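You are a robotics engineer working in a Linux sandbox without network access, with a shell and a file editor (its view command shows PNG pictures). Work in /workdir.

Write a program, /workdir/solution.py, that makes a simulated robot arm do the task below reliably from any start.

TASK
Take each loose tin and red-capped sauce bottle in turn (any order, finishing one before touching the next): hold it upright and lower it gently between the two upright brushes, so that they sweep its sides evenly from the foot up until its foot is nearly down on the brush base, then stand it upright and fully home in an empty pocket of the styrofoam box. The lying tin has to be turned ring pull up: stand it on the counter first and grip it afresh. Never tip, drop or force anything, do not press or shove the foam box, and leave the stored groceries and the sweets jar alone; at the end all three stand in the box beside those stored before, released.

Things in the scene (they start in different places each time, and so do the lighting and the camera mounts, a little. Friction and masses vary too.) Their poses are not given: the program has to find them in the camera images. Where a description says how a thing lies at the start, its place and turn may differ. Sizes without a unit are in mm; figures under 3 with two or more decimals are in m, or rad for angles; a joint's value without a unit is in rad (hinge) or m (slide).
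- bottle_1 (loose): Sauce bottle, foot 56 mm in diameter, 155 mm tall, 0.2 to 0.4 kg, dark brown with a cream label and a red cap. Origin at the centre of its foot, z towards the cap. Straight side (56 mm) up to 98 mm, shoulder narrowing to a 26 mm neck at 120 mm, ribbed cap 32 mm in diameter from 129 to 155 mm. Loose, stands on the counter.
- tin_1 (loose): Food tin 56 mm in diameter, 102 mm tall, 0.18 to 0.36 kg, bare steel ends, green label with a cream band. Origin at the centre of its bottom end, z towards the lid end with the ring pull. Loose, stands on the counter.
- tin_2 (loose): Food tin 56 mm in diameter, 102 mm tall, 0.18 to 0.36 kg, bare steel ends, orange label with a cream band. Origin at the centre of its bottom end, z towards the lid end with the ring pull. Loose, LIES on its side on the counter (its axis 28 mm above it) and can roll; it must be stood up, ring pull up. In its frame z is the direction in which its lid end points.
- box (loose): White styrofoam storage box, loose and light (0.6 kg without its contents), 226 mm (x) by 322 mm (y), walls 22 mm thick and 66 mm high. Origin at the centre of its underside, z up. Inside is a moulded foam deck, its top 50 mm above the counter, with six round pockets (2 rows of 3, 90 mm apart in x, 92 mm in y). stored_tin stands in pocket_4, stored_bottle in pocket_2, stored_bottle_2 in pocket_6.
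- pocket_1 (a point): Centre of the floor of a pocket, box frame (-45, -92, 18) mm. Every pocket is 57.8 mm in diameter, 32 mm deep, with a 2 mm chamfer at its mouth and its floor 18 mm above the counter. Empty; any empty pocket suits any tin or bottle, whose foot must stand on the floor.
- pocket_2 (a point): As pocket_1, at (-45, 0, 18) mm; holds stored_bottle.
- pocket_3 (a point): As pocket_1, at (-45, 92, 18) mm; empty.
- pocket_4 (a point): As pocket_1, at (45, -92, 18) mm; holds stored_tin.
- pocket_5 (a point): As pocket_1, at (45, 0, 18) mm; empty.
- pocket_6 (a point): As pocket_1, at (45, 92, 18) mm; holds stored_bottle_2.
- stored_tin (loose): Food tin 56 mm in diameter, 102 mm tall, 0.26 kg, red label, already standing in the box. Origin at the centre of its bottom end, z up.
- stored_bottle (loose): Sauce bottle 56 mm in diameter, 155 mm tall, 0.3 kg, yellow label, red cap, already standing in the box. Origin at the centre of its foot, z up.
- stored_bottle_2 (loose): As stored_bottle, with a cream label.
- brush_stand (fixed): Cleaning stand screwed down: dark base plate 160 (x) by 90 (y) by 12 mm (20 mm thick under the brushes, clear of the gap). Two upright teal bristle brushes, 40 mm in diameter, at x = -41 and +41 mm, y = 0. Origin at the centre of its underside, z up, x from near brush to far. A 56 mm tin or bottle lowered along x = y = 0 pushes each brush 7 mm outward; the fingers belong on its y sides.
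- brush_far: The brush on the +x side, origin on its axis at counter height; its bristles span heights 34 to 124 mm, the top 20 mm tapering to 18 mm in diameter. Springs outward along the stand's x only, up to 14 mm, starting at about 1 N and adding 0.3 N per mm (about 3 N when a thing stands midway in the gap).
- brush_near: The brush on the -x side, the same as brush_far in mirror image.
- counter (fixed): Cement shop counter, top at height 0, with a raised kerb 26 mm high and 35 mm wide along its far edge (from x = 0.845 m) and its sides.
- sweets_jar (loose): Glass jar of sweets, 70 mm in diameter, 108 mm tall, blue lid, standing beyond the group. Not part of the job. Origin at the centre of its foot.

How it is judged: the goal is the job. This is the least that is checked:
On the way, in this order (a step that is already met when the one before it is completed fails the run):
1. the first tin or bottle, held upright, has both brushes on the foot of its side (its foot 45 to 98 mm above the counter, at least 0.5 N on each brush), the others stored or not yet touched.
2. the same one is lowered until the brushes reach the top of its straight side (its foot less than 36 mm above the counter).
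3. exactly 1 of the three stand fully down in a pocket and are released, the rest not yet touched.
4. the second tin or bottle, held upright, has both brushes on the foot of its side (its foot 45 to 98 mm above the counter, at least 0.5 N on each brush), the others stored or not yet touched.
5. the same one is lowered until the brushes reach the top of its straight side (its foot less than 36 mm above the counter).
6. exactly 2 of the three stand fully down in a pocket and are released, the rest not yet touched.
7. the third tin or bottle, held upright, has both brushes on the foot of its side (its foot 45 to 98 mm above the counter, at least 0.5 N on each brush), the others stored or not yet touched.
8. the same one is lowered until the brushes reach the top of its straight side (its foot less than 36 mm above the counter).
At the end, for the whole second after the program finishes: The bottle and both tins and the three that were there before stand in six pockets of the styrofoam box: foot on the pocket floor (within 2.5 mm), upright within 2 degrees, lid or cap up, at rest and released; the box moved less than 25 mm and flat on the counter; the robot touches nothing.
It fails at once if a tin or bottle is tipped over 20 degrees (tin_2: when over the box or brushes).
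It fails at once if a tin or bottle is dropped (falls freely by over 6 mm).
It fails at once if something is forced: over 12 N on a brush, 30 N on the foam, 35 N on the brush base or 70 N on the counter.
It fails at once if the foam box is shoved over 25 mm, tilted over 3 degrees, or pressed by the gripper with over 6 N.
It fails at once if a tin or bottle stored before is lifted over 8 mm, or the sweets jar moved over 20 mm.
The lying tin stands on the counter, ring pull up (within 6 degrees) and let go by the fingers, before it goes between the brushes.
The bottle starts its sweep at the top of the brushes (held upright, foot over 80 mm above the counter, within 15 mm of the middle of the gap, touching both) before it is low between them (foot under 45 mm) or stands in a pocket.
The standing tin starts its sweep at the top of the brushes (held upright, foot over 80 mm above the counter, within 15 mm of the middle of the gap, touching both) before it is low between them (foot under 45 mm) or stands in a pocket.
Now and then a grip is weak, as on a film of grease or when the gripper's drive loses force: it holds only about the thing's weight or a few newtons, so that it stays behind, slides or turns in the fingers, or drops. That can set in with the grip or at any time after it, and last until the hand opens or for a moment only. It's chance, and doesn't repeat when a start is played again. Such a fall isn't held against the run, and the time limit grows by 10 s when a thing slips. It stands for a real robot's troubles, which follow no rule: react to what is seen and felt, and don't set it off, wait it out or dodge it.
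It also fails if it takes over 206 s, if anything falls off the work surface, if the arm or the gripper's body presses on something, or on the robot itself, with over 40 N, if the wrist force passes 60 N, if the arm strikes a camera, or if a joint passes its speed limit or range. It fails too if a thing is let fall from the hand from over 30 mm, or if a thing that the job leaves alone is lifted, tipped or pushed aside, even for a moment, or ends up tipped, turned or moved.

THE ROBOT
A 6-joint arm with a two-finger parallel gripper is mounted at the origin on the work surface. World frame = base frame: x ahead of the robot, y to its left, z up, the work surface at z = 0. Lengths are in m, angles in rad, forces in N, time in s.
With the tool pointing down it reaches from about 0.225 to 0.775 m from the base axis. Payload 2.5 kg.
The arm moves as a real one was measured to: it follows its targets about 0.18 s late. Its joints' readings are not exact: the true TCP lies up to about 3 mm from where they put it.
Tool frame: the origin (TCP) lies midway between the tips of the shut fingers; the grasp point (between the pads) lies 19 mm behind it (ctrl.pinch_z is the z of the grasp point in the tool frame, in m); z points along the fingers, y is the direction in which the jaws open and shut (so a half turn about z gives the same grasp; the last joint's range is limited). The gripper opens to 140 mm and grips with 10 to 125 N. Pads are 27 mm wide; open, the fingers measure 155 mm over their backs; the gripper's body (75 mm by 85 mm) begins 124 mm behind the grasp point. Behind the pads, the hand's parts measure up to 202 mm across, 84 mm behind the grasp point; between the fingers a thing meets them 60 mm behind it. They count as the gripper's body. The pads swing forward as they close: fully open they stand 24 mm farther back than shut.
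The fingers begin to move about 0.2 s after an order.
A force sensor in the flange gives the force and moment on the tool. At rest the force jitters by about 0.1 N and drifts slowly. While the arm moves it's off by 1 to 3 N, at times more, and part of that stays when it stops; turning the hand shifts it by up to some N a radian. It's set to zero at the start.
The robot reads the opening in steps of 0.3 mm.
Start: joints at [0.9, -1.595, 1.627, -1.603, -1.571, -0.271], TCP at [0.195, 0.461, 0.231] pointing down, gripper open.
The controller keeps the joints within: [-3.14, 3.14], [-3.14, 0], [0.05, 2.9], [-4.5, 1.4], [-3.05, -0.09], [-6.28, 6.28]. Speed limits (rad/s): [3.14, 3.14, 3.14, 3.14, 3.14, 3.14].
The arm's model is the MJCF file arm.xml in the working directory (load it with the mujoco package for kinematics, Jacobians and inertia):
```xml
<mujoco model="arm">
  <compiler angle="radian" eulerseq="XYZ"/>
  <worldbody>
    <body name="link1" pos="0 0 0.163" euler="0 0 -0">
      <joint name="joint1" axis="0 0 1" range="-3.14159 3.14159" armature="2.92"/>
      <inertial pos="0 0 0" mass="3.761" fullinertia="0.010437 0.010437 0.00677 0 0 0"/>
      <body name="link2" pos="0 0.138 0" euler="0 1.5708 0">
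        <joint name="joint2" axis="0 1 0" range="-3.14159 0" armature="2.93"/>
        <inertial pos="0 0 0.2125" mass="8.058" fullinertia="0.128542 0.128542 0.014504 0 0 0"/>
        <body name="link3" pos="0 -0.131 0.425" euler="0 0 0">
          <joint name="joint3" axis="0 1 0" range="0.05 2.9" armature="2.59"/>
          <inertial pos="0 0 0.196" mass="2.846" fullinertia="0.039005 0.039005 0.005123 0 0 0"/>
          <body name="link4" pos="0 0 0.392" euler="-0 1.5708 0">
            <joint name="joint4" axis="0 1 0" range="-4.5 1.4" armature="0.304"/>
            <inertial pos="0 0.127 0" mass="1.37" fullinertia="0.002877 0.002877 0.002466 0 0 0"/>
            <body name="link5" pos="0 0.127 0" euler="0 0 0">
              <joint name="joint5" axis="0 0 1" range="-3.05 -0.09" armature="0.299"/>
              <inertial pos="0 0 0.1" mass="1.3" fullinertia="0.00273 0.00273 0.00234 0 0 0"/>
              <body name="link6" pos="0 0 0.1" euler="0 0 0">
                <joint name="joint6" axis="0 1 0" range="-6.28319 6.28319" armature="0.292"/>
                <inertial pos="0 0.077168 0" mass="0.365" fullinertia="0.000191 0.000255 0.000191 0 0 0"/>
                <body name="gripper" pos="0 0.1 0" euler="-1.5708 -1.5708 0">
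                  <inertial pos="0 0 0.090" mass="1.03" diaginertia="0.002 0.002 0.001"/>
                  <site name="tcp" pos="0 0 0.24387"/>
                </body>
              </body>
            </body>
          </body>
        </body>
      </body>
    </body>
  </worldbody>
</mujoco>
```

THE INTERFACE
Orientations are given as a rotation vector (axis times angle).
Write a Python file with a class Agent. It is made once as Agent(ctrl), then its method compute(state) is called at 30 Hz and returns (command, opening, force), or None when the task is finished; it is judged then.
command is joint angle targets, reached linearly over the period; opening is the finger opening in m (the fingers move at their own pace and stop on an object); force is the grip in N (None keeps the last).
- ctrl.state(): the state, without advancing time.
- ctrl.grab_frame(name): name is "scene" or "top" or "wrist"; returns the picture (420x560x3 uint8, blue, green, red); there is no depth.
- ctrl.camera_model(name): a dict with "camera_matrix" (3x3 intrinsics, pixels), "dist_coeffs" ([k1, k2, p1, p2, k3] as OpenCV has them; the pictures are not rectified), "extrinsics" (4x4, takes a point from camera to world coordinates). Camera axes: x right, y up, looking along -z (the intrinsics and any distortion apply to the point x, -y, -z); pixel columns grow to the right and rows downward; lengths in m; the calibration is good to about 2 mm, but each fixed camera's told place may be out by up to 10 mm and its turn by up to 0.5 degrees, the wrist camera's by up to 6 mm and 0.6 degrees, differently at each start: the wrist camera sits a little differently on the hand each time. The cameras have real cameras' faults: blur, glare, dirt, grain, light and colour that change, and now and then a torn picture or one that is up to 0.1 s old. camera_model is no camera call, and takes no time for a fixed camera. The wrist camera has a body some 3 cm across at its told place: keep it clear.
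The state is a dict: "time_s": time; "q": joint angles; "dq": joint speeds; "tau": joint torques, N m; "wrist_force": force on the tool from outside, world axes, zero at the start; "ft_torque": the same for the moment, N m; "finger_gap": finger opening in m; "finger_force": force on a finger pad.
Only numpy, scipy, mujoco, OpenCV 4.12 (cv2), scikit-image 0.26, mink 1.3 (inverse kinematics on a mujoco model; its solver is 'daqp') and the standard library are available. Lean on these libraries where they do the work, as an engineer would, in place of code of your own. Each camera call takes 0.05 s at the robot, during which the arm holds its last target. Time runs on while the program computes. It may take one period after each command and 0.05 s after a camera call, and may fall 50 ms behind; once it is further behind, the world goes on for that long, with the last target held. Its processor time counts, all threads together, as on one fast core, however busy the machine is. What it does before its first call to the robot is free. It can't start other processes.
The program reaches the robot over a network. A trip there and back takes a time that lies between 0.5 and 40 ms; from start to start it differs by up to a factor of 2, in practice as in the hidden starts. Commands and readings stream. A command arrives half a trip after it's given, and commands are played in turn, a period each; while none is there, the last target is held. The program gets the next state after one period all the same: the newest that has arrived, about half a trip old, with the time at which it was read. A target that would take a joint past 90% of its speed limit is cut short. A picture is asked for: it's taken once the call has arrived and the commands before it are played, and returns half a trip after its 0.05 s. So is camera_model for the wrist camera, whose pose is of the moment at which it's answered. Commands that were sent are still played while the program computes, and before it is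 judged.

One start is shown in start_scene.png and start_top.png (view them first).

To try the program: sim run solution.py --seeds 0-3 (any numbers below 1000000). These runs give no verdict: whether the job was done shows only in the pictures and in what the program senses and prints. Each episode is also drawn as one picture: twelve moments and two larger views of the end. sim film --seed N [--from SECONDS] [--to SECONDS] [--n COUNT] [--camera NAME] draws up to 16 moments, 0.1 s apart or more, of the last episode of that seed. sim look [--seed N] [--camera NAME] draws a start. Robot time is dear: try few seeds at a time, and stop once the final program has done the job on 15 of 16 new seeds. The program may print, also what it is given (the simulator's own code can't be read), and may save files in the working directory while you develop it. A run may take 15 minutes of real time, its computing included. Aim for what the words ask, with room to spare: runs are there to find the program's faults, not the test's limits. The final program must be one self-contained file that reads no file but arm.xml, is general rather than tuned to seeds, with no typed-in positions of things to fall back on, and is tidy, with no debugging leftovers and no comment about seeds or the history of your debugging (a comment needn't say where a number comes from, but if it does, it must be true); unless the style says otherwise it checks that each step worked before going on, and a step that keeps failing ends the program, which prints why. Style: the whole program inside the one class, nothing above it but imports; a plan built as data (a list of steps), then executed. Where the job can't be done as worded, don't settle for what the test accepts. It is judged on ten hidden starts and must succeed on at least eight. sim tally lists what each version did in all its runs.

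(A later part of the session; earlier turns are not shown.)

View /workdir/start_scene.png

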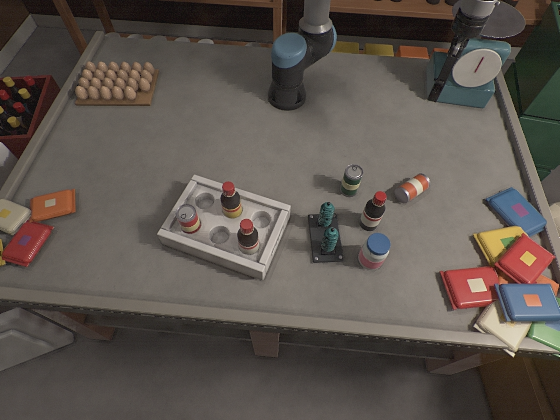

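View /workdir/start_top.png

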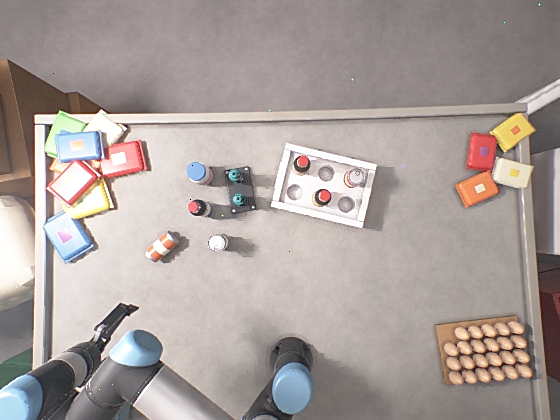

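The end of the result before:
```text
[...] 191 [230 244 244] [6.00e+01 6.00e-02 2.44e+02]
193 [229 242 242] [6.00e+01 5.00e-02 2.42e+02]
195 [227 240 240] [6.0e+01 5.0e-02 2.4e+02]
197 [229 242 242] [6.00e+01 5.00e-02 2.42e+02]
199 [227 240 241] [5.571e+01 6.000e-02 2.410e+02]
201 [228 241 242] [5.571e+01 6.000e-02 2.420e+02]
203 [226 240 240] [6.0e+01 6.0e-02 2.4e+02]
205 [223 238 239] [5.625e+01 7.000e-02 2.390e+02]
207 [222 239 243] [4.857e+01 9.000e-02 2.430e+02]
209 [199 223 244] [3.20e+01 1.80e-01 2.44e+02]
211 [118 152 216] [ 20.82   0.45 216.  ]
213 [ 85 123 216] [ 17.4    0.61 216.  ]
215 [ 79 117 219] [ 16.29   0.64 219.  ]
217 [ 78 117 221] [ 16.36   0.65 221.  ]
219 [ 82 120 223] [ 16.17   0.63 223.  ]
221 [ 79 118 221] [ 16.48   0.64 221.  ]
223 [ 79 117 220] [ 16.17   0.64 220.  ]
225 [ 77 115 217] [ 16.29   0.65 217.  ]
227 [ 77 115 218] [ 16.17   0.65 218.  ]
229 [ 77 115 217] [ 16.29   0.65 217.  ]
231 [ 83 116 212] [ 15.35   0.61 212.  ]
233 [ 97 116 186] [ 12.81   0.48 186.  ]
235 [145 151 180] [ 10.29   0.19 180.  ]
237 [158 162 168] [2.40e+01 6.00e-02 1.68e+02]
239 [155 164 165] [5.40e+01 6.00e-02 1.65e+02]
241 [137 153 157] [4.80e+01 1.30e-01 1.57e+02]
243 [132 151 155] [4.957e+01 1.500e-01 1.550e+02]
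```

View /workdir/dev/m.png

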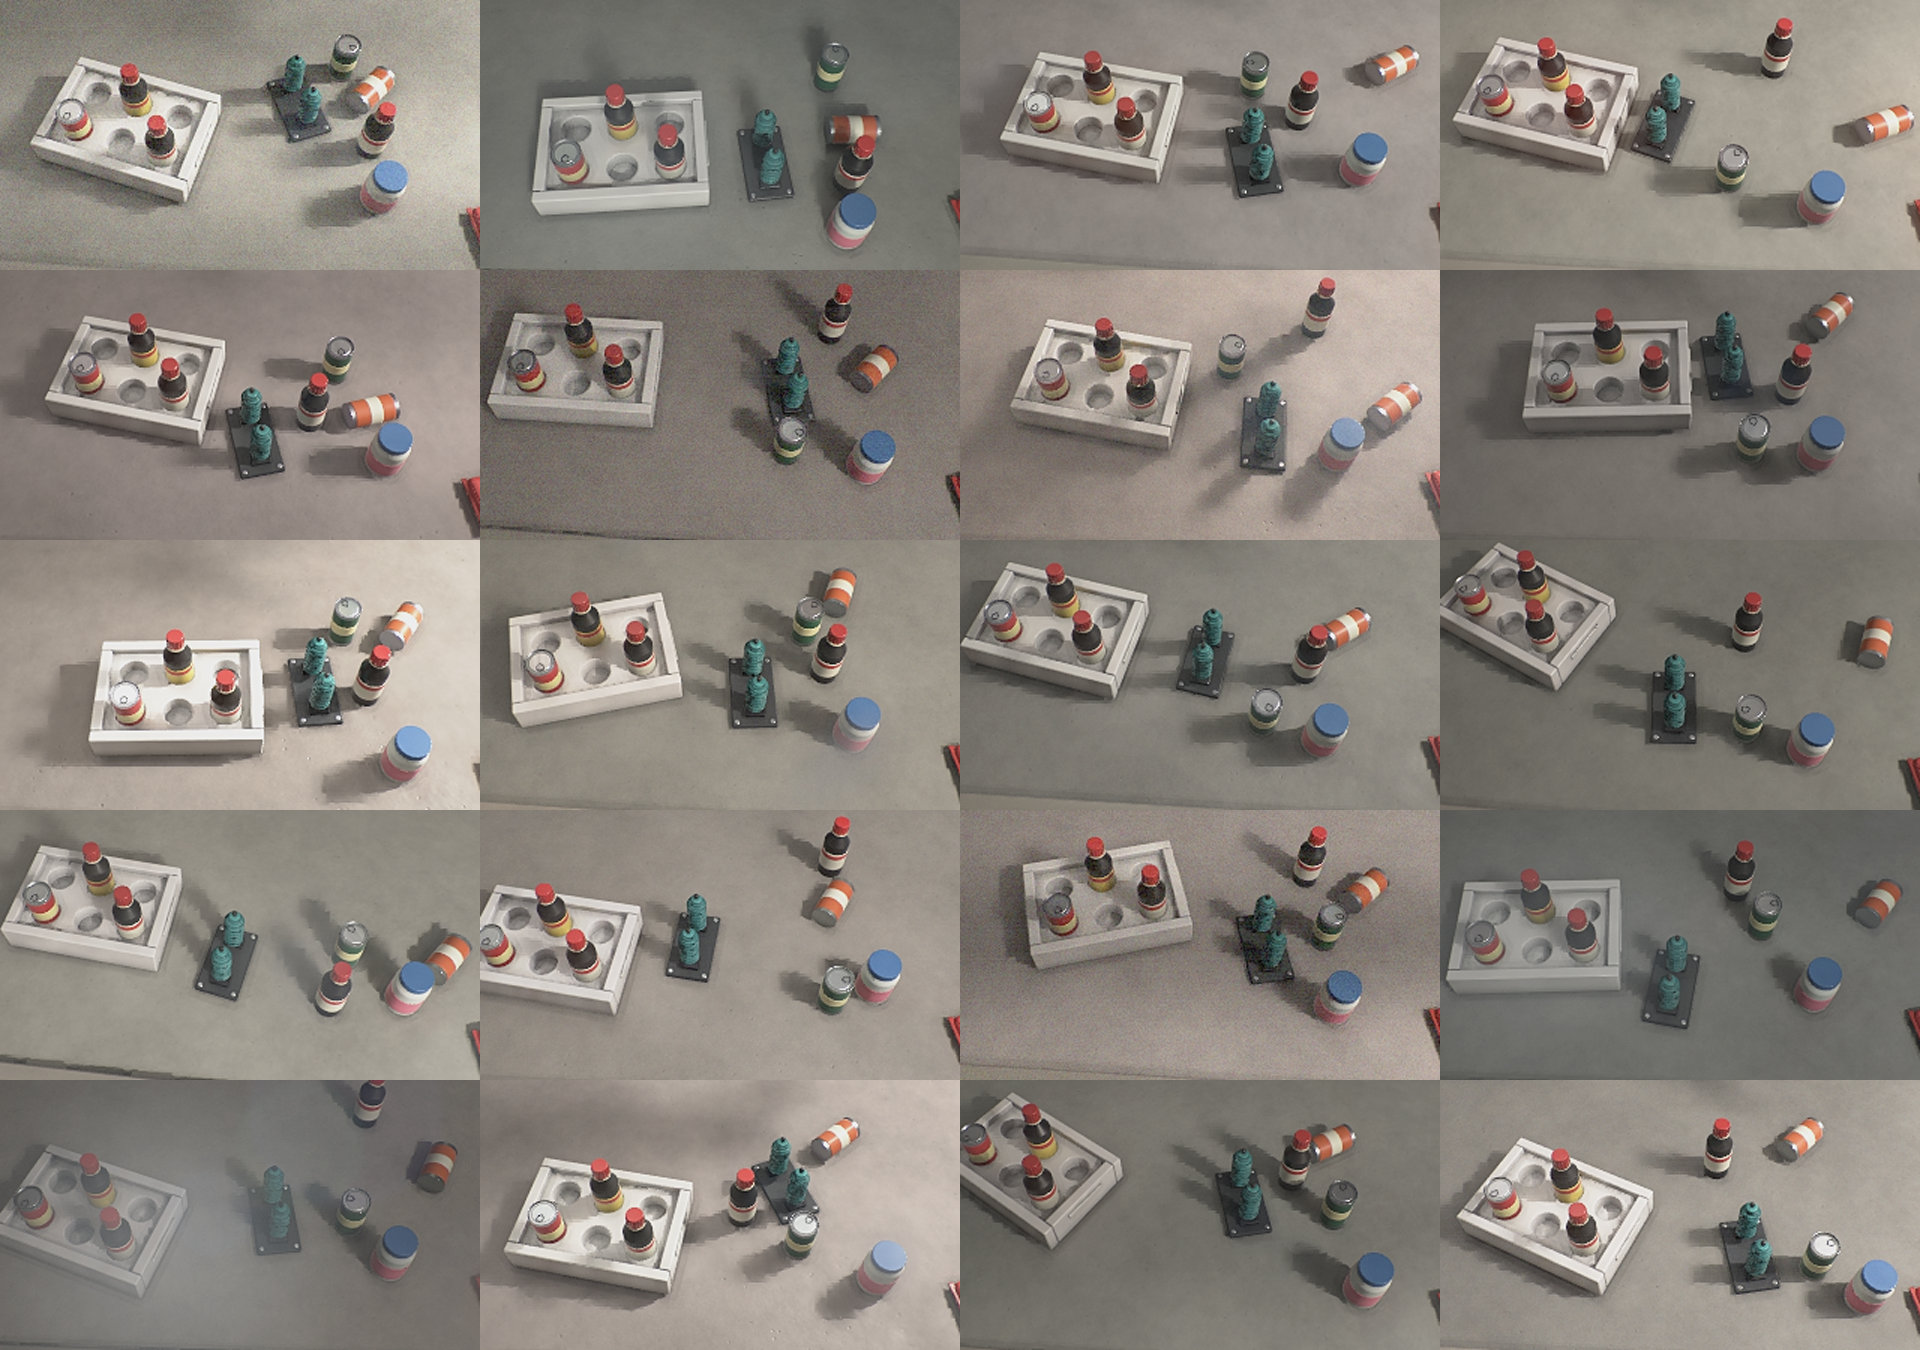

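```bash
cd /workdir; cat > dev/a_head.py <<'E'
import itertools
from types import SimpleNamespace

import cv2
import mink
import mujoco
import numpy as np
from scipy.optimize import least_squares
from scipy.spatial.transform import Rotation


class Agent:
    """Sweeps two tins and a bottle between the brushes and stands them in the foam box.

    Things are found roughly by colour in the fixed cameras and then exactly by fitting
    their known shapes to the edges in wrist pictures. Every step is a generator that
    yields once per control period. A hand pose is (x, y, z, yaw, pitch) of the TCP, with
    the jaw axis level; the pose of a thing is a 4x4 matrix.
    """

    class Retry(Exception):
        """A step did not work; the thing in hand is begun afresh."""

    class Abort(Exception):
        """The job cannot go on."""

    RATE = 30
    HUES = {"red": (356, 14), "orange": (17, 12), "green": (125, 32), "teal": (177, 18),
            "blue": (213, 16)}
    COLOURS = list(HUES) + ["dark", "light", "grey"]
    POCKETS = [(-0.045, -0.092), (-0.045, 0), (-0.045, 0.092),
               (0.045, -0.092), (0.045, 0), (0.045, 0.092)]
    POCKET_FLOOR, DECK, BRUSH_BASE, BRUSH_TOP = 0.018, 0.050, 0.012, 0.124
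    RADIUS = 0.028
    LOOSE = ("bottle_1", "tin_1", "tin_2")

    # ------------------------------------------------------------------ geometry

    @staticmethod
    def rigid(position=(0, 0, 0), turn=(0, 0, 0)):
        pose = np.eye(4)
        pose[:3, :3] = Rotation.from_rotvec(turn).as_matrix()
        pose[:3, 3] = position
        return pose

    @staticmethod
    def carry_points(pose, points):
        return points @ np.swapaxes(pose[..., :3, :3], -1, -2) + pose[..., None, :3, 3]

    @staticmethod
    def shifted(pose, pivot, offsets):
        """The pose moved by offsets (x, y, z, rotation vector) given in the pivot frame."""
        offsets = np.asarray(offsets, float)
        moves = np.tile(np.eye(4), offsets.shape[:-1] + (1, 1))
        moves[..., :3, :3] = Rotation.from_rotvec(offsets[..., 3:]).as_matrix()
        moves[..., :3, 3] = offsets[..., :3]
        return pivot @ moves @ (np.linalg.inv(pivot) @ pose)

    @staticmethod
    def hand_matrix(hand):
        pose = np.eye(4)
        pose[:3, :3] = Rotation.from_euler("ZY", hand[3:5]).as_matrix() * [1, -1, -1]
        pose[:3, 3] = hand[:3]
        return pose

    @staticmethod
    def link_angle(gap):
        """Swing of the gripper's 100 mm finger links at a finger opening."""
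        return np.arcsin(gap / 0.2 - 0.049)

    def setback(self, gap):
        """How far the finger tips stand behind the TCP at a finger opening."""
        return 0.1 * (1 - np.cos(self.link_angle(gap)))

    def lean(self, pose):
        return np.arccos(np.clip(pose[2, 2], -1, 1))

    # ------------------------------------------------------------------ shapes

    def build_things(self):
        """Shapes in mm: coloured bands (z0, z1, r0, r1), edge circles (z, r), solids."""
        def tin(label):
            return dict(bands=[(0, 9, 28, 28, "grey"), (9, 39, 28, 28, label),
                               (39, 63, 28, 28, "light"), (63, 93, 28, 28, label),
                               (93, 102, 28, 28, "grey"), (102, 102, 28, 0, "grey")],
                        circles=[(0, 28), (9, 28), (39, 28), (63, 28), (93, 28), (102, 28)],
                        barrels=[(0, 102, 28)])
        bottle = dict(bands=[(25, 60, 28, 28, "light"), (80, 98, 28, 28, "dark"),
                             (98, 120, 28, 13, "dark"), (131, 155, 16, 16, "red"),
                             (155, 155, 16, 0, "red")],
                      circles=[(0, 28), (98, 28), (155, 16)],
                      barrels=[(0, 98, 28), (98, 110, 21), (110, 129, 13), (129, 155, 16)])
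        jar = dict(bands=[(10, 45, 35, 35, "red"), (96, 108, 33, 33, "blue"),
                          (108, 108, 33, 0, "blue")],
                   circles=[(0, 35), (108, 33)], barrels=[(0, 92, 35), (92, 108, 33)])
        brush = dict(bands=[(34, 104, 20, 20, "teal"), (104, 124, 20, 9, "teal")],
                     circles=[(127, 5)], barrels=[(34, 106, 20), (106, 122, 10)])
        mouth = dict(bands=[], circles=[(49, 30)], barrels=[])
        at = [np.array([x * 1000, y * 1000, 18]) for x, y in self.POCKETS]
        walls = [(s * 102, 0, 33, 11, 161, 33) for s in (-1, 1)]
        walls += [(0, s * 150, 33, 91, 11, 33) for s in (-1, 1)]
        origin = np.zeros(3)
        return {
            "box": self.build_thing(
                "red", (*at[1][:2], 168),
                [(bottle, at[1]), (tin("red"), at[3]), (bottle, at[5])]
                + [(mouth, at[i] * [1, 1, 0]) for i in (0, 2, 4)],
                blocks=walls + [(0, 0, 24, 91, 139, 24)],
                frames=[(113, 161, 66, None), (102, 150, 66, "light"), (91, 139, 66, None)]),
            "stand": self.build_thing(
                "teal", (41, 0, 90), [(brush, np.array([x, 0, 0])) for x in (-41, 41)],
                blocks=[(0, 0, 6, 80, 45, 6)], frames=[(80, 45, 12, None), (70, 33, 12, "dark")]),
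            "jar": self.build_thing("blue", (0, 0, 108), [(jar, origin)]),
            "bottle_1": self.build_thing("red", (0, 0, 148), [(bottle, origin)],
                                         height=0.155, width=0.032, depth=0.033),
            "tin_1": self.build_thing("green", (0, 0, 51), [(tin("green"), origin)],
                                      height=0.102, width=0.056, depth=0.042),
            "tin_2": self.build_thing("orange", (0, 0, 51), [(tin("orange"), origin)],
                                      height=0.102, width=0.056, depth=0.042),
        }

    def build_thing(self, key_colour, key_point, rounds, blocks=(), frames=(), **grip):
        """Samples a shape into colour spots (point, normal, colour) and edges (point, tangent)."""
        def around(count):
            angle = np.linspace(0, 2 * np.pi, count, endpoint=False)
            return np.column_stack([np.cos(angle), np.sin(angle), 0 * angle])
        up = np.array([0, 0, 1.0])
        spots, edges, barrels = [], [], []
        for shape, place in rounds:
            for z0, z1, r0, r1, colour in shape["bands"]:
                slant = np.hypot(z1 - z0, r0 - r1)
                for share, out in itertools.product((0.25, 0.75), around(10)):
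                    point = place + out * (r0 + share * (r1 - r0)) + up * (z0 + share * (z1 - z0))
                    normal = (out * (z1 - z0) + up * (r0 - r1)) / slant
                    spots.append([*point / 1000, *normal, self.COLOURS.index(colour)])
            for z, r in shape["circles"]:
                edges += [[*(place + out * r + up * z) / 1000, -out[1], out[0], 0]
                          for out in around(int(12 + 1.3 * r))]
            barrels += [(*place[:2], place[2] + z0, place[2] + z1, r)
                        for z0, z1, r in shape["barrels"]]
        for x, y, z, colour in frames:
            corners = np.array([(x, y, z), (-x, y, z), (-x, -y, z), (x, -y, z)]) / 1000
            for a, b in zip(corners, np.roll(corners, 1, axis=0)):
                length = np.linalg.norm(b - a)
                line = np.linspace(a, b, int(length / (0.02 if colour else 0.005)))[1:-1]
                if colour:
                    spots += [[*point, *up, self.COLOURS.index(colour)] for point in line]
                else:
                    edges += [[*point, *(b - a) / length] for point in line]
        return SimpleNamespace(
            key_colour=self.COLOURS.index(key_colour), key_point=np.array(key_point) / 1000,
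            spots=np.array(spots), edges=np.array(edges), barrels=np.array(barrels) / 1000,
            blocks=np.array(blocks) / 1000, pose=None, **grip)

    def build_world(self):
        """A MuJoCo model of arm, hand and things, for lines of sight and clearances."""
        box, cylinder = mujoco.mjtGeom.mjGEOM_BOX, mujoco.mjtGeom.mjGEOM_CYLINDER
        spec = mujoco.MjSpec.from_file("arm.xml")
        hand = spec.worldbody.add_body(name="hand", mocap=True)
        hand.add_geom(type=box, pos=[0, 0, -0.193], size=[0.0375, 0.0425, 0.05])
        hand.add_geom(type=cylinder, pos=[0, 0, -0.32], size=[0.05, 0.08, 0], group=1)
        hand.add_geom(pos=[0.065, 0, -0.224], size=[0.025, 0, 0], group=1)
        for side in (-1, 1):
            link = hand.add_body(pos=[0, side * 0.0127, -0.179])
            link.add_joint(axis=[-side, 0, 0])
            link.add_geom(type=box, pos=[0, 0, 0.05], size=[0.0185, 0.006, 0.052])
            link.add_geom(type=box, pos=[0, side * 0.032, 0.045], size=[0.0135, 0.014, 0.045])
            finger = link.add_body(pos=[0, 0, 0.1])
            finger.add_joint(axis=[side, 0, 0])
            finger.add_geom(type=box, pos=[0, -side * 0.004, 0.046], size=[0.0135, 0.004, 0.033])
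            finger.add_geom(type=box, pos=[0, side * 0.009, 0.004], size=[0.0135, 0.015, 0.018])
        for name, thing in self.things.items():
            body = spec.worldbody.add_body(name=name, mocap=True)
            for x, y, z0, z1, r in thing.barrels:
                body.add_geom(type=cylinder, pos=[x, y, (z0 + z1) / 2],
                              size=[r - 0.0005, (z1 - z0) / 2 - 0.0003, 0])
            for block in thing.blocks:
                body.add_geom(type=box, pos=block[:3], size=block[3:] - 0.0003)
        self.world = spec.compile()
        self.world_data = mujoco.MjData(self.world)
        roots = self.world.body_rootid[self.world.geom_bodyid]
        self.geoms = {name: np.flatnonzero(roots == self.world.body(name).id)
                      for name in ("hand", *self.things)}

    def pose_world(self, tool, gap, **moved):
        """Puts the hand and the things into the world model; unknown things go out of the way."""
        away = self.rigid((0, 0, -5))
        poses = {name: thing.pose for name, thing in self.things.items()}
        if self.held:
            poses[self.held] = tool @ self.in_hand
        for name, pose in {**poses, "hand": tool, **moved}.items():
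            pose = away if pose is None else pose
            index = self.world.body(name).mocapid[0]
            self.world_data.mocap_pos[index] = pose[:3, 3]
            mujoco.mju_mat2Quat(self.world_data.mocap_quat[index], pose[:3, :3].flatten())
        self.world_data.qpos[6:] = self.link_angle(gap)
        mujoco.mj_kinematics(self.world, self.world_data)

    def clearance(self, hand, gap, ignore=(), limit=0.04):
        """Least distance from the hand, and what it holds, to the other things."""
        self.pose_world(self.hand_matrix(hand), gap)
        moving = [name for name in ("hand", self.held) if name]
        ours = np.concatenate([self.geoms[name] for name in moving])
        theirs = np.concatenate([geoms for name, geoms in self.geoms.items()
                                 if name not in (*moving, *ignore)])
        centres, radii = self.world_data.geom_xpos, self.world.geom_rbound
        apart = (np.linalg.norm(centres[ours, None] - centres[theirs], axis=2)
                 - radii[ours, None] - radii[theirs])
        return min([limit] + [
            mujoco.mj_geomDistance(self.world, self.world_data, ours[i], theirs[j], limit, None)
            for i, j in np.argwhere(apart < limit)])

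E
cat > dev/b_vision.py <<'E'
    # ------------------------------------------------------------------ pictures

    def take_view(self, camera):
        """The median of three pictures, rectified, with its colour and edge evidence."""
        frames = [self.ctrl.grab_frame(camera) for _ in range(3)]
        model = self.cameras[camera]
        matrix = np.array(model["camera_matrix"])
        picture = np.maximum(np.minimum(frames[0], frames[1]),
                             np.minimum(np.maximum(frames[0], frames[1]), frames[2]))
        picture = cv2.undistort(picture, matrix, np.array(model["dist_coeffs"]))
        picture = cv2.GaussianBlur(picture.astype(np.float32), (0, 0), 0.7)
        picture /= np.median(picture[20:280:4, 60:500:4], axis=(0, 1)) + 1
        hue, _, value = cv2.split(cv2.cvtColor(picture, cv2.COLOR_BGR2HSV))
        lowest = np.minimum.reduce(cv2.split(picture))
        vivid = np.clip(((value - lowest) / (value + 0.15) - 0.07) / 0.2, 0, 1)
        colours = [vivid * np.exp(-(((hue - centre + 180) % 360 - 180) / spread) ** 2)
                   for centre, spread in self.HUES.values()]
        colours += [np.clip((0.9 - value) / 0.35, 0, 1) * (1 - vivid),
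                    np.clip((value - 0.9) / 0.4, 0, 1), 1 - vivid]
        dx, dy = (cv2.Sobel(picture, cv2.CV_32F, *order, scale=1 / 8) for order in ((1, 0), (0, 1)))
        mean = np.full((1, 3), 1 / 3)
        tensor = cv2.merge([cv2.transform(a * b, mean) for a, b in ((dx, dx), (dx, dy), (dy, dy))])
        state = self.ctrl.state()
        return SimpleNamespace(
            matrix=matrix, picture=picture, colours=np.array(colours, np.float32), tensor=tensor,
            tool=self.tool_pose(state["q"]), gap=state["finger_gap"],
            fixed=None if camera == "wrist" else np.array(model["extrinsics"]))

    def eye(self, view):
        return view.tool @ self.mount if view.fixed is None else view.fixed

    def project(self, view, points, eye=None):
        eye = self.eye(view) if eye is None else eye
        local = (points - eye[:3, 3]) @ (eye[:3, :3] * [1, -1, -1])
        return local[..., :2] / local[..., 2:] * view.matrix.diagonal()[:2] + view.matrix[:2, 2]

    def back_project(self, view, pixels, height):
        eye = self.eye(view)
        flat = (pixels - view.matrix[:2, 2]) / view.matrix.diagonal()[:2]
        rays = np.column_stack([flat, np.ones(len(flat))]) @ (eye[:3, :3] * [1, -1, -1]).T
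        return eye[:3, 3] + rays * ((height - eye[2, 3]) / rays[:, 2:])

    @staticmethod
    def sample(image, pixels):
        """Bilinear samples at a 2-d array of pixel positions; zero outside the picture."""
        return cv2.remap(image, pixels.astype(np.float32), None, cv2.INTER_LINEAR)

    def in_sight(self, view, name, pose, local_points):
        """Which points of a thing are in the picture and not hidden."""
        points = self.carry_points(pose, local_points)
        pixels = self.project(view, points)
        inside = np.all((pixels > 8) & (pixels < np.array(view.picture.shape[1::-1]) - 8), axis=1)
        self.pose_world(view.tool, view.gap, **{name: pose})
        origin = self.eye(view)[:3, 3].copy()
        ranges = np.linalg.norm(points - origin, axis=1)
        hit, reach = np.zeros(len(points), np.int32), np.zeros(len(points))
        mujoco.mj_multiRay(self.world, self.world_data, origin,
                           ((points - origin) / ranges[:, None]).ravel(),
                           np.array([1, 0, 0, 0, 0, 0], np.uint8), True, -1, hit, reach, None,
                           len(points), 10.0)
        return inside & ((hit < 0) | (reach > ranges - 0.003))

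    def outline(self, view, name, pose):
        """The visible edge points of a thing, in its own frame, and their normals in the picture."""
        thing = self.things[name]
        eye = (np.linalg.inv(pose) @ self.eye(view))[:3, 3]
        edges = [thing.edges]
        for x, y, z0, z1, r in thing.barrels:
            away = np.hypot(eye[0] - x, eye[1] - y)
            if away > 1.5 * r and z1 - z0 > 0.02:
                heights = np.arange(z0 + 0.004, z1 - 0.002, 0.005 * max(1, 0.1 / away))
                for side in (-1, 1):
                    angle = np.arctan2(eye[1] - y, eye[0] - x) + side * np.arccos(r / away)
                    edges.append([[x + r * np.cos(angle), y + r * np.sin(angle), z, 0, 0, 1]
                                  for z in heights])
        edges = np.vstack(edges)
        edges = edges[self.in_sight(view, name, pose, edges[:, :3])]
        along = (self.project(view, self.carry_points(pose, edges[:, :3] + 0.001 * edges[:, 3:]))
                 - self.project(view, self.carry_points(pose, edges[:, :3])))
        normals = along[:, ::-1] * [1, -1] / (np.linalg.norm(along, axis=1, keepdims=True) + 1e-9)
        return edges[:, :3], normals

    @staticmethod
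    def across(tensor, normals):
        """The part of a sampled structure tensor that lies along the normals."""
        nx, ny = normals[..., 0], normals[..., 1]
        return tensor[..., 0] * nx * nx + 2 * tensor[..., 1] * nx * ny + tensor[..., 2] * ny * ny

    def colour_match(self, view, name, poses):
        """For each pose, how well the thing's colours agree with the picture (0 to 1)."""
        spots = self.things[name].spots
        points = self.carry_points(poses, spots[:, :3])
        sight = self.eye(view)[:3, 3] - points
        facing = (np.einsum("pij,pij->pi", spots[:, 3:6] @ np.swapaxes(poses[:, :3, :3], 1, 2), sight)
                  / np.linalg.norm(sight, axis=2)).clip(0)
        pixels = self.project(view, points)
        logs, total = 0, 0
        for colour in np.unique(spots[:, 6]).astype(int):
            chosen = spots[:, 6] == colour
            seen = self.sample(view.colours[colour], pixels[:, chosen])
            share = (seen * facing[:, chosen]).sum(1) / (facing[:, chosen].sum(1) + 0.3)
            weight = 3 if colour == self.things[name].key_colour else 1
            logs, total = logs + weight * np.log(share + 0.05), total + weight
        return np.exp(logs / total)

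    def edge_match(self, view, outline, poses, blur):
        """For each pose, the share of the outline that lies on edges of the picture."""
        points, normals = outline
        if not len(points):
            return np.zeros(len(poses))
        strength = view.tensor[..., :1] + view.tensor[..., 2:]
        field = cv2.GaussianBlur(view.tensor / (strength + 0.04 ** 2), (0, 0), blur)
        pixels = self.project(view, self.carry_points(poses, points))
        return self.across(self.sample(field, pixels), normals).mean(axis=1)

    def edge_targets(self, view, pose, outline, reach):
        """The nearest strong edge across each outline point: pixel positions and weights."""
        points, normals = outline
        pixels = self.project(view, self.carry_points(pose, points))
        steps = np.arange(-reach - 1, reach + 1.01, 0.5)
        probes = pixels[:, None] + steps[:, None] * normals[:, None]
        profile = np.sqrt(self.across(self.sample(view.tensor, probes), normals[:, None]).clip(0))
        peaks = (profile[:, 2:-2] >= profile[:, 1:-3]) & (profile[:, 2:-2] > profile[:, 3:-1])
        ranked = peaks * profile[:, 2:-2] * np.exp(-(steps[2:-2] / reach) ** 2)
        rows, best = np.arange(len(points)), ranked.argmax(axis=1) + 2
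        before, top, after = (profile[rows, best + shift] for shift in (-2, 0, 2))
        nudge = (0.5 * (after - before) / (2 * top - before - after).clip(1e-6)).clip(-0.5, 0.5)
        weights = (ranked.max(axis=1) > 0) * np.clip((top - 0.01) / 0.04, 0, 1)
        return pixels + (steps[best] + nudge)[:, None] * normals, weights

    # ------------------------------------------------------------------ pose estimation

    @staticmethod
    def grid(spans, steps):
        """All offsets within the six spans, at the given steps of length and angle."""
        axes = [np.arange(-round(span / step), round(span / step) + 1) * step
                for span, step in zip(spans, np.repeat(steps, 3))]
        return np.stack(np.meshgrid(*axes, indexing="ij"), axis=-1).reshape(-1, 6)

    def centre_frame(self, name, pose):
        """World axes at the middle of a thing."""
        middle = getattr(self.things[name], "height", 0) / 2
        return self.rigid(pose[:3, 3] + middle * pose[:3, 2])

    def spot(self, name, views, lying=False):
        """Rough poses of a thing from its colours, as (match, pose), the likeliest first."""
        thing = self.things[name]
        turns = np.arange(0, 2 * np.pi, np.pi / 18) if lying or len(thing.blocks) else [0]
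        rest = self.rigid((0, 0, self.RADIUS), (0, np.pi / 2, 0)) if lying else np.eye(4)
        turned = np.array([self.rigid(turn=(0, 0, turn)) @ rest for turn in turns])
        keys = self.carry_points(turned, thing.key_point[None])[:, 0]
        nearby = self.grid((0.024, 0.024, 0, 0, 0, 0), (0.006, 1))
        found = []
        for view in views:
            blobs = cv2.GaussianBlur(view.colours[thing.key_colour], (0, 0), 3)
            rows, columns = np.nonzero((blobs == cv2.dilate(blobs, np.ones((11, 11)))) & (blobs > 0.03))
            order = np.argsort(-blobs[rows, columns])
            places = self.back_project(view, np.column_stack([columns, rows])[order], keys[0, 2])
            for place in [place for place in places if self.is_vacant(name, place)][:8]:
                poses = turned.copy()
                poses[:, :3, 3] += place - keys
                pose = poses[self.colour_match(view, name, poses).argmax()]
                around = self.shifted(pose, self.centre_frame(name, pose), nearby)
                matches = [self.colour_match(other, name, around) for other in views]
                weights = np.array([match.max() for match in matches])
                shift = np.average([nearby[match.argmax()] for match in matches], 0, weights ** 3)
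                pose = self.shifted(pose, self.centre_frame(name, pose), shift)
                if self.is_vacant(name, self.centre_frame(name, pose)[:3, 3]):
                    found.append((weights.mean(), pose))
        distinct = []
        for match, pose in sorted(found, key=lambda entry: -entry[0]):
            if all(np.linalg.norm(pose[:2, 3] - other[:2, 3]) > 0.03 for _, other in distinct):
                distinct.append((match, pose))
        return distinct

    def is_vacant(self, name, place):
        """Whether a place is within reach and not taken by another known thing."""
        if place[0] < 0.15 or not 0.22 < np.hypot(*place[:2]) < 0.83:
            return False
        for other, thing in self.things.items():
            if other != name and thing.pose is not None:
                local = self.carry_points(np.linalg.inv(thing.pose), place[None])[0]
                if np.any(np.linalg.norm(thing.barrels[:, :2] - local[:2], axis=1) < 0.035) \
                        and -0.03 < local[2] < 0.2:
                    return False
        return True

    def search(self, name, view, pose, pivot, spans):
        """The best-matching pose within the spans of a first guess, coarse to fine."""
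        for steps, blur in (((0.004, 0.06), 2.5), ((0.001, 0.015), 0.8)):
            poses = self.shifted(pose, pivot, self.grid(spans, steps))
            colour = self.colour_match(view, name, poses)
            order = np.argsort(-colour)[:600]
            edges = self.edge_match(view, self.outline(view, name, poses[order[0]]),
                                    poses[order], blur)
            pose = poses[order[(edges + 0.5 * colour[order]).argmax()]]
            spans = np.minimum(spans, np.repeat(steps, 3))
        return pose

    def fit(self, name, views, pose, pivot, spread, mount_spread=(0,) * 6):
        """Least-squares fit of a thing's outline, and of the camera mount if that has a spread.

        Returns the pose and the share of the outline that lies on an edge.
        """
        spreads = np.concatenate([spread, mount_spread])
        free = spreads > 0
        first_pose, first_mount, scaled = pose, self.mount, np.zeros(free.sum())

        def unpack(values):
            offsets = np.zeros(12)
            offsets[free] = values * spreads[free]
            return (self.shifted(first_pose, pivot, offsets[:6]),
                    first_mount @ self.rigid(offsets[6:9], offsets[9:]))

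        def misses(values):
            trial, mount = unpack(values)
            return np.concatenate([
                np.sum((self.project(view, self.carry_points(trial, points), view.tool @ mount)
                        - targets) * normals, axis=1) for view, points, normals, targets in pairs])

        for reach in (5, 3, 2, 2):
            pairs, weights = [], []
            for view in views:
                outline = self.outline(view, name, pose)
                if len(outline[0]) >= 12:
                    targets, weight = self.edge_targets(view, pose, outline, reach)
                    pairs.append((view, *outline, targets))
                    weights.append(weight)
            if not pairs:
                return pose, 0.0
            weights = np.concatenate(weights)
            scaled = least_squares(
                lambda values: np.concatenate([misses(values) * weights, 0.7 * values]), scaled,
                loss="soft_l1", f_scale=0.25 * reach, max_nfev=6).x
            pose, self.mount = unpack(scaled)
        return pose, np.mean((np.abs(misses(scaled)) < 1.5) & (weights > 0.25))

    def measure(self, name, view, pose, span=0.008, turn=0.06, rise=0.0):
        """The pose of a resting thing near a guess, and whether the picture bears it out."""
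        turn = turn if len(self.things[name].blocks) or self.lean(pose) > 1 else 0
        pose = self.search(name, view, pose, self.centre_frame(name, pose), (span, span, 0, 0, 0, turn))
        pose, share = self.fit(name, [view], pose, self.centre_frame(name, pose),
                               (0.005, 0.005, rise, 0, 0, 0.05 if turn else 0))
        return pose, share, self.colour_match(view, name, pose[None])[0]

E
cat > dev/off.py <<'E'
import pickle,cv2,numpy as np,time,mujoco,mink
np.set_printoptions(precision=4,suppress=True,linewidth=200)
ns={}
exec(open('dev/a_head.py').read()+open('dev/b_vision.py').read(),ns)
A=ns['Agent']
class Fake:
    def grab_frame(s,n): s.i+=1; return s.r[s.i%len(s.r)]['im']
    def state(s): return s.r[0]['st']
def make(seed):
    r,l=pickle.load(open(f'dev/d1/s{seed}.pk','rb'))
    a=A.__new__(A); a.ctrl=Fake(); a.held=None; a.things=a.build_things(); a.build_world()
    cfg=mink.Configuration(mujoco.MjModel.from_xml_path('arm.xml'))
    def tp(q): cfg.update(q); return cfg.get_transform_frame_to_world('tcp','site').as_matrix()
    a.tool_pose=tp
    a.cameras={x['n']:x['cm'] for x in r[:7]}; a.mount=np.linalg.inv(r[6]['T'])@r[6]['cm']['extrinsics']
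    def v(ix): a.ctrl.r=[r[i] for i in ix]; a.ctrl.i=0; return a.take_view(r[ix[0]]['n'])
    a.fv=[v([0,2,4]),v([1,3,5])]; a.wv=[v([i,i+1]) for i in range(7,len(r),2)]
    return a
def draw(a,v,poses,z=2):
    im=cv2.resize((v.picture/max(1.6,np.percentile(v.picture,99.5))*255).clip(0,255).astype('u1'),None,fx=z,fy=z,interpolation=cv2.INTER_CUBIC)
    for n,p in poses.items():
        if p is None: continue
        pts,_=a.outline(v,n,p)
        for u in a.project(v,a.carry_points(p,pts)): cv2.circle(im,tuple(int(round(x)) for x in ((u+.5)*z-.5)*4),3,(255,0,255),-1,cv2.LINE_AA,2)
    return im
def rough(a,verbose=True):
    out=''
    for n in ('box','stand','jar','bottle_1','tin_2','tin_1'):
        f=a.spot(n,a.fv,n=='tin_2'); a.things[n].pose=f[0][1]; out+=' %s %s'%(n,[round(float(m),2) for m,_ in f[:2]])
    if verbose: print(out)
E
cat > dev/t1.py <<'E'
exec(open('dev/off.py').read())
ims=[]
for s in range(20):
    t=time.process_time(); a=make(s); t1=time.process_time(); print(s,end=''); rough(a)
    ims.append(draw(a,a.fv[0],{n:t.pose for n,t in a.things.items()})[230:590,250:850])
print(t1-t,time.process_time()-t1)
cv2.imwrite('dev/m.png',np.vstack([np.hstack(ims[i*4:i*4+4]) for i in range(5)]))
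E
python dev/t1.py
```

View /workdir/dev/m.png

```text
0 box [0.78, 0.78] stand [0.53, 0.33] jar [0.72, 0.39] bottle_1 [0.73, 0.4] tin_2 [0.8, 0.47] tin_1 [0.22]
1 box [0.75, 0.73] stand [0.51, 0.11] jar [0.77, 0.43] bottle_1 [0.68, 0.43] tin_2 [0.59, 0.47] tin_1 [0.29, 0.19]
2 box [0.78, 0.76] stand [0.75, 0.37] jar [0.75, 0.48] bottle_1 [0.69, 0.44] tin_2 [0.71, 0.57] tin_1 [0.27, 0.19]
3 box [0.74, 0.72] stand [0.67] jar [0.72, 0.31] bottle_1 [0.73, 0.38] tin_2 [0.72, 0.57] tin_1 [0.19]
4 box [0.74, 0.73] stand [0.78, 0.09] jar [0.84, 0.37] bottle_1 [0.65, 0.35] tin_2 [0.79, 0.59] tin_1 [0.25, 0.2]
5 box [0.85, 0.82] stand [0.67, 0.28] jar [0.63, 0.43] bottle_1 [0.76, 0.41] tin_2 [0.85, 0.57] tin_1 [0.27]
6
Traceback (most recent call last):
  File "/workdir/dev/t1.py", line 4, in <module>
    t=time.process_time(); a=make(s); t1=time.process_time(); print(s,end=''); rough(a)
                                                                               ~~~~~^^^
  File "<string>", line 29, in rough
IndexError: list index out of range
```

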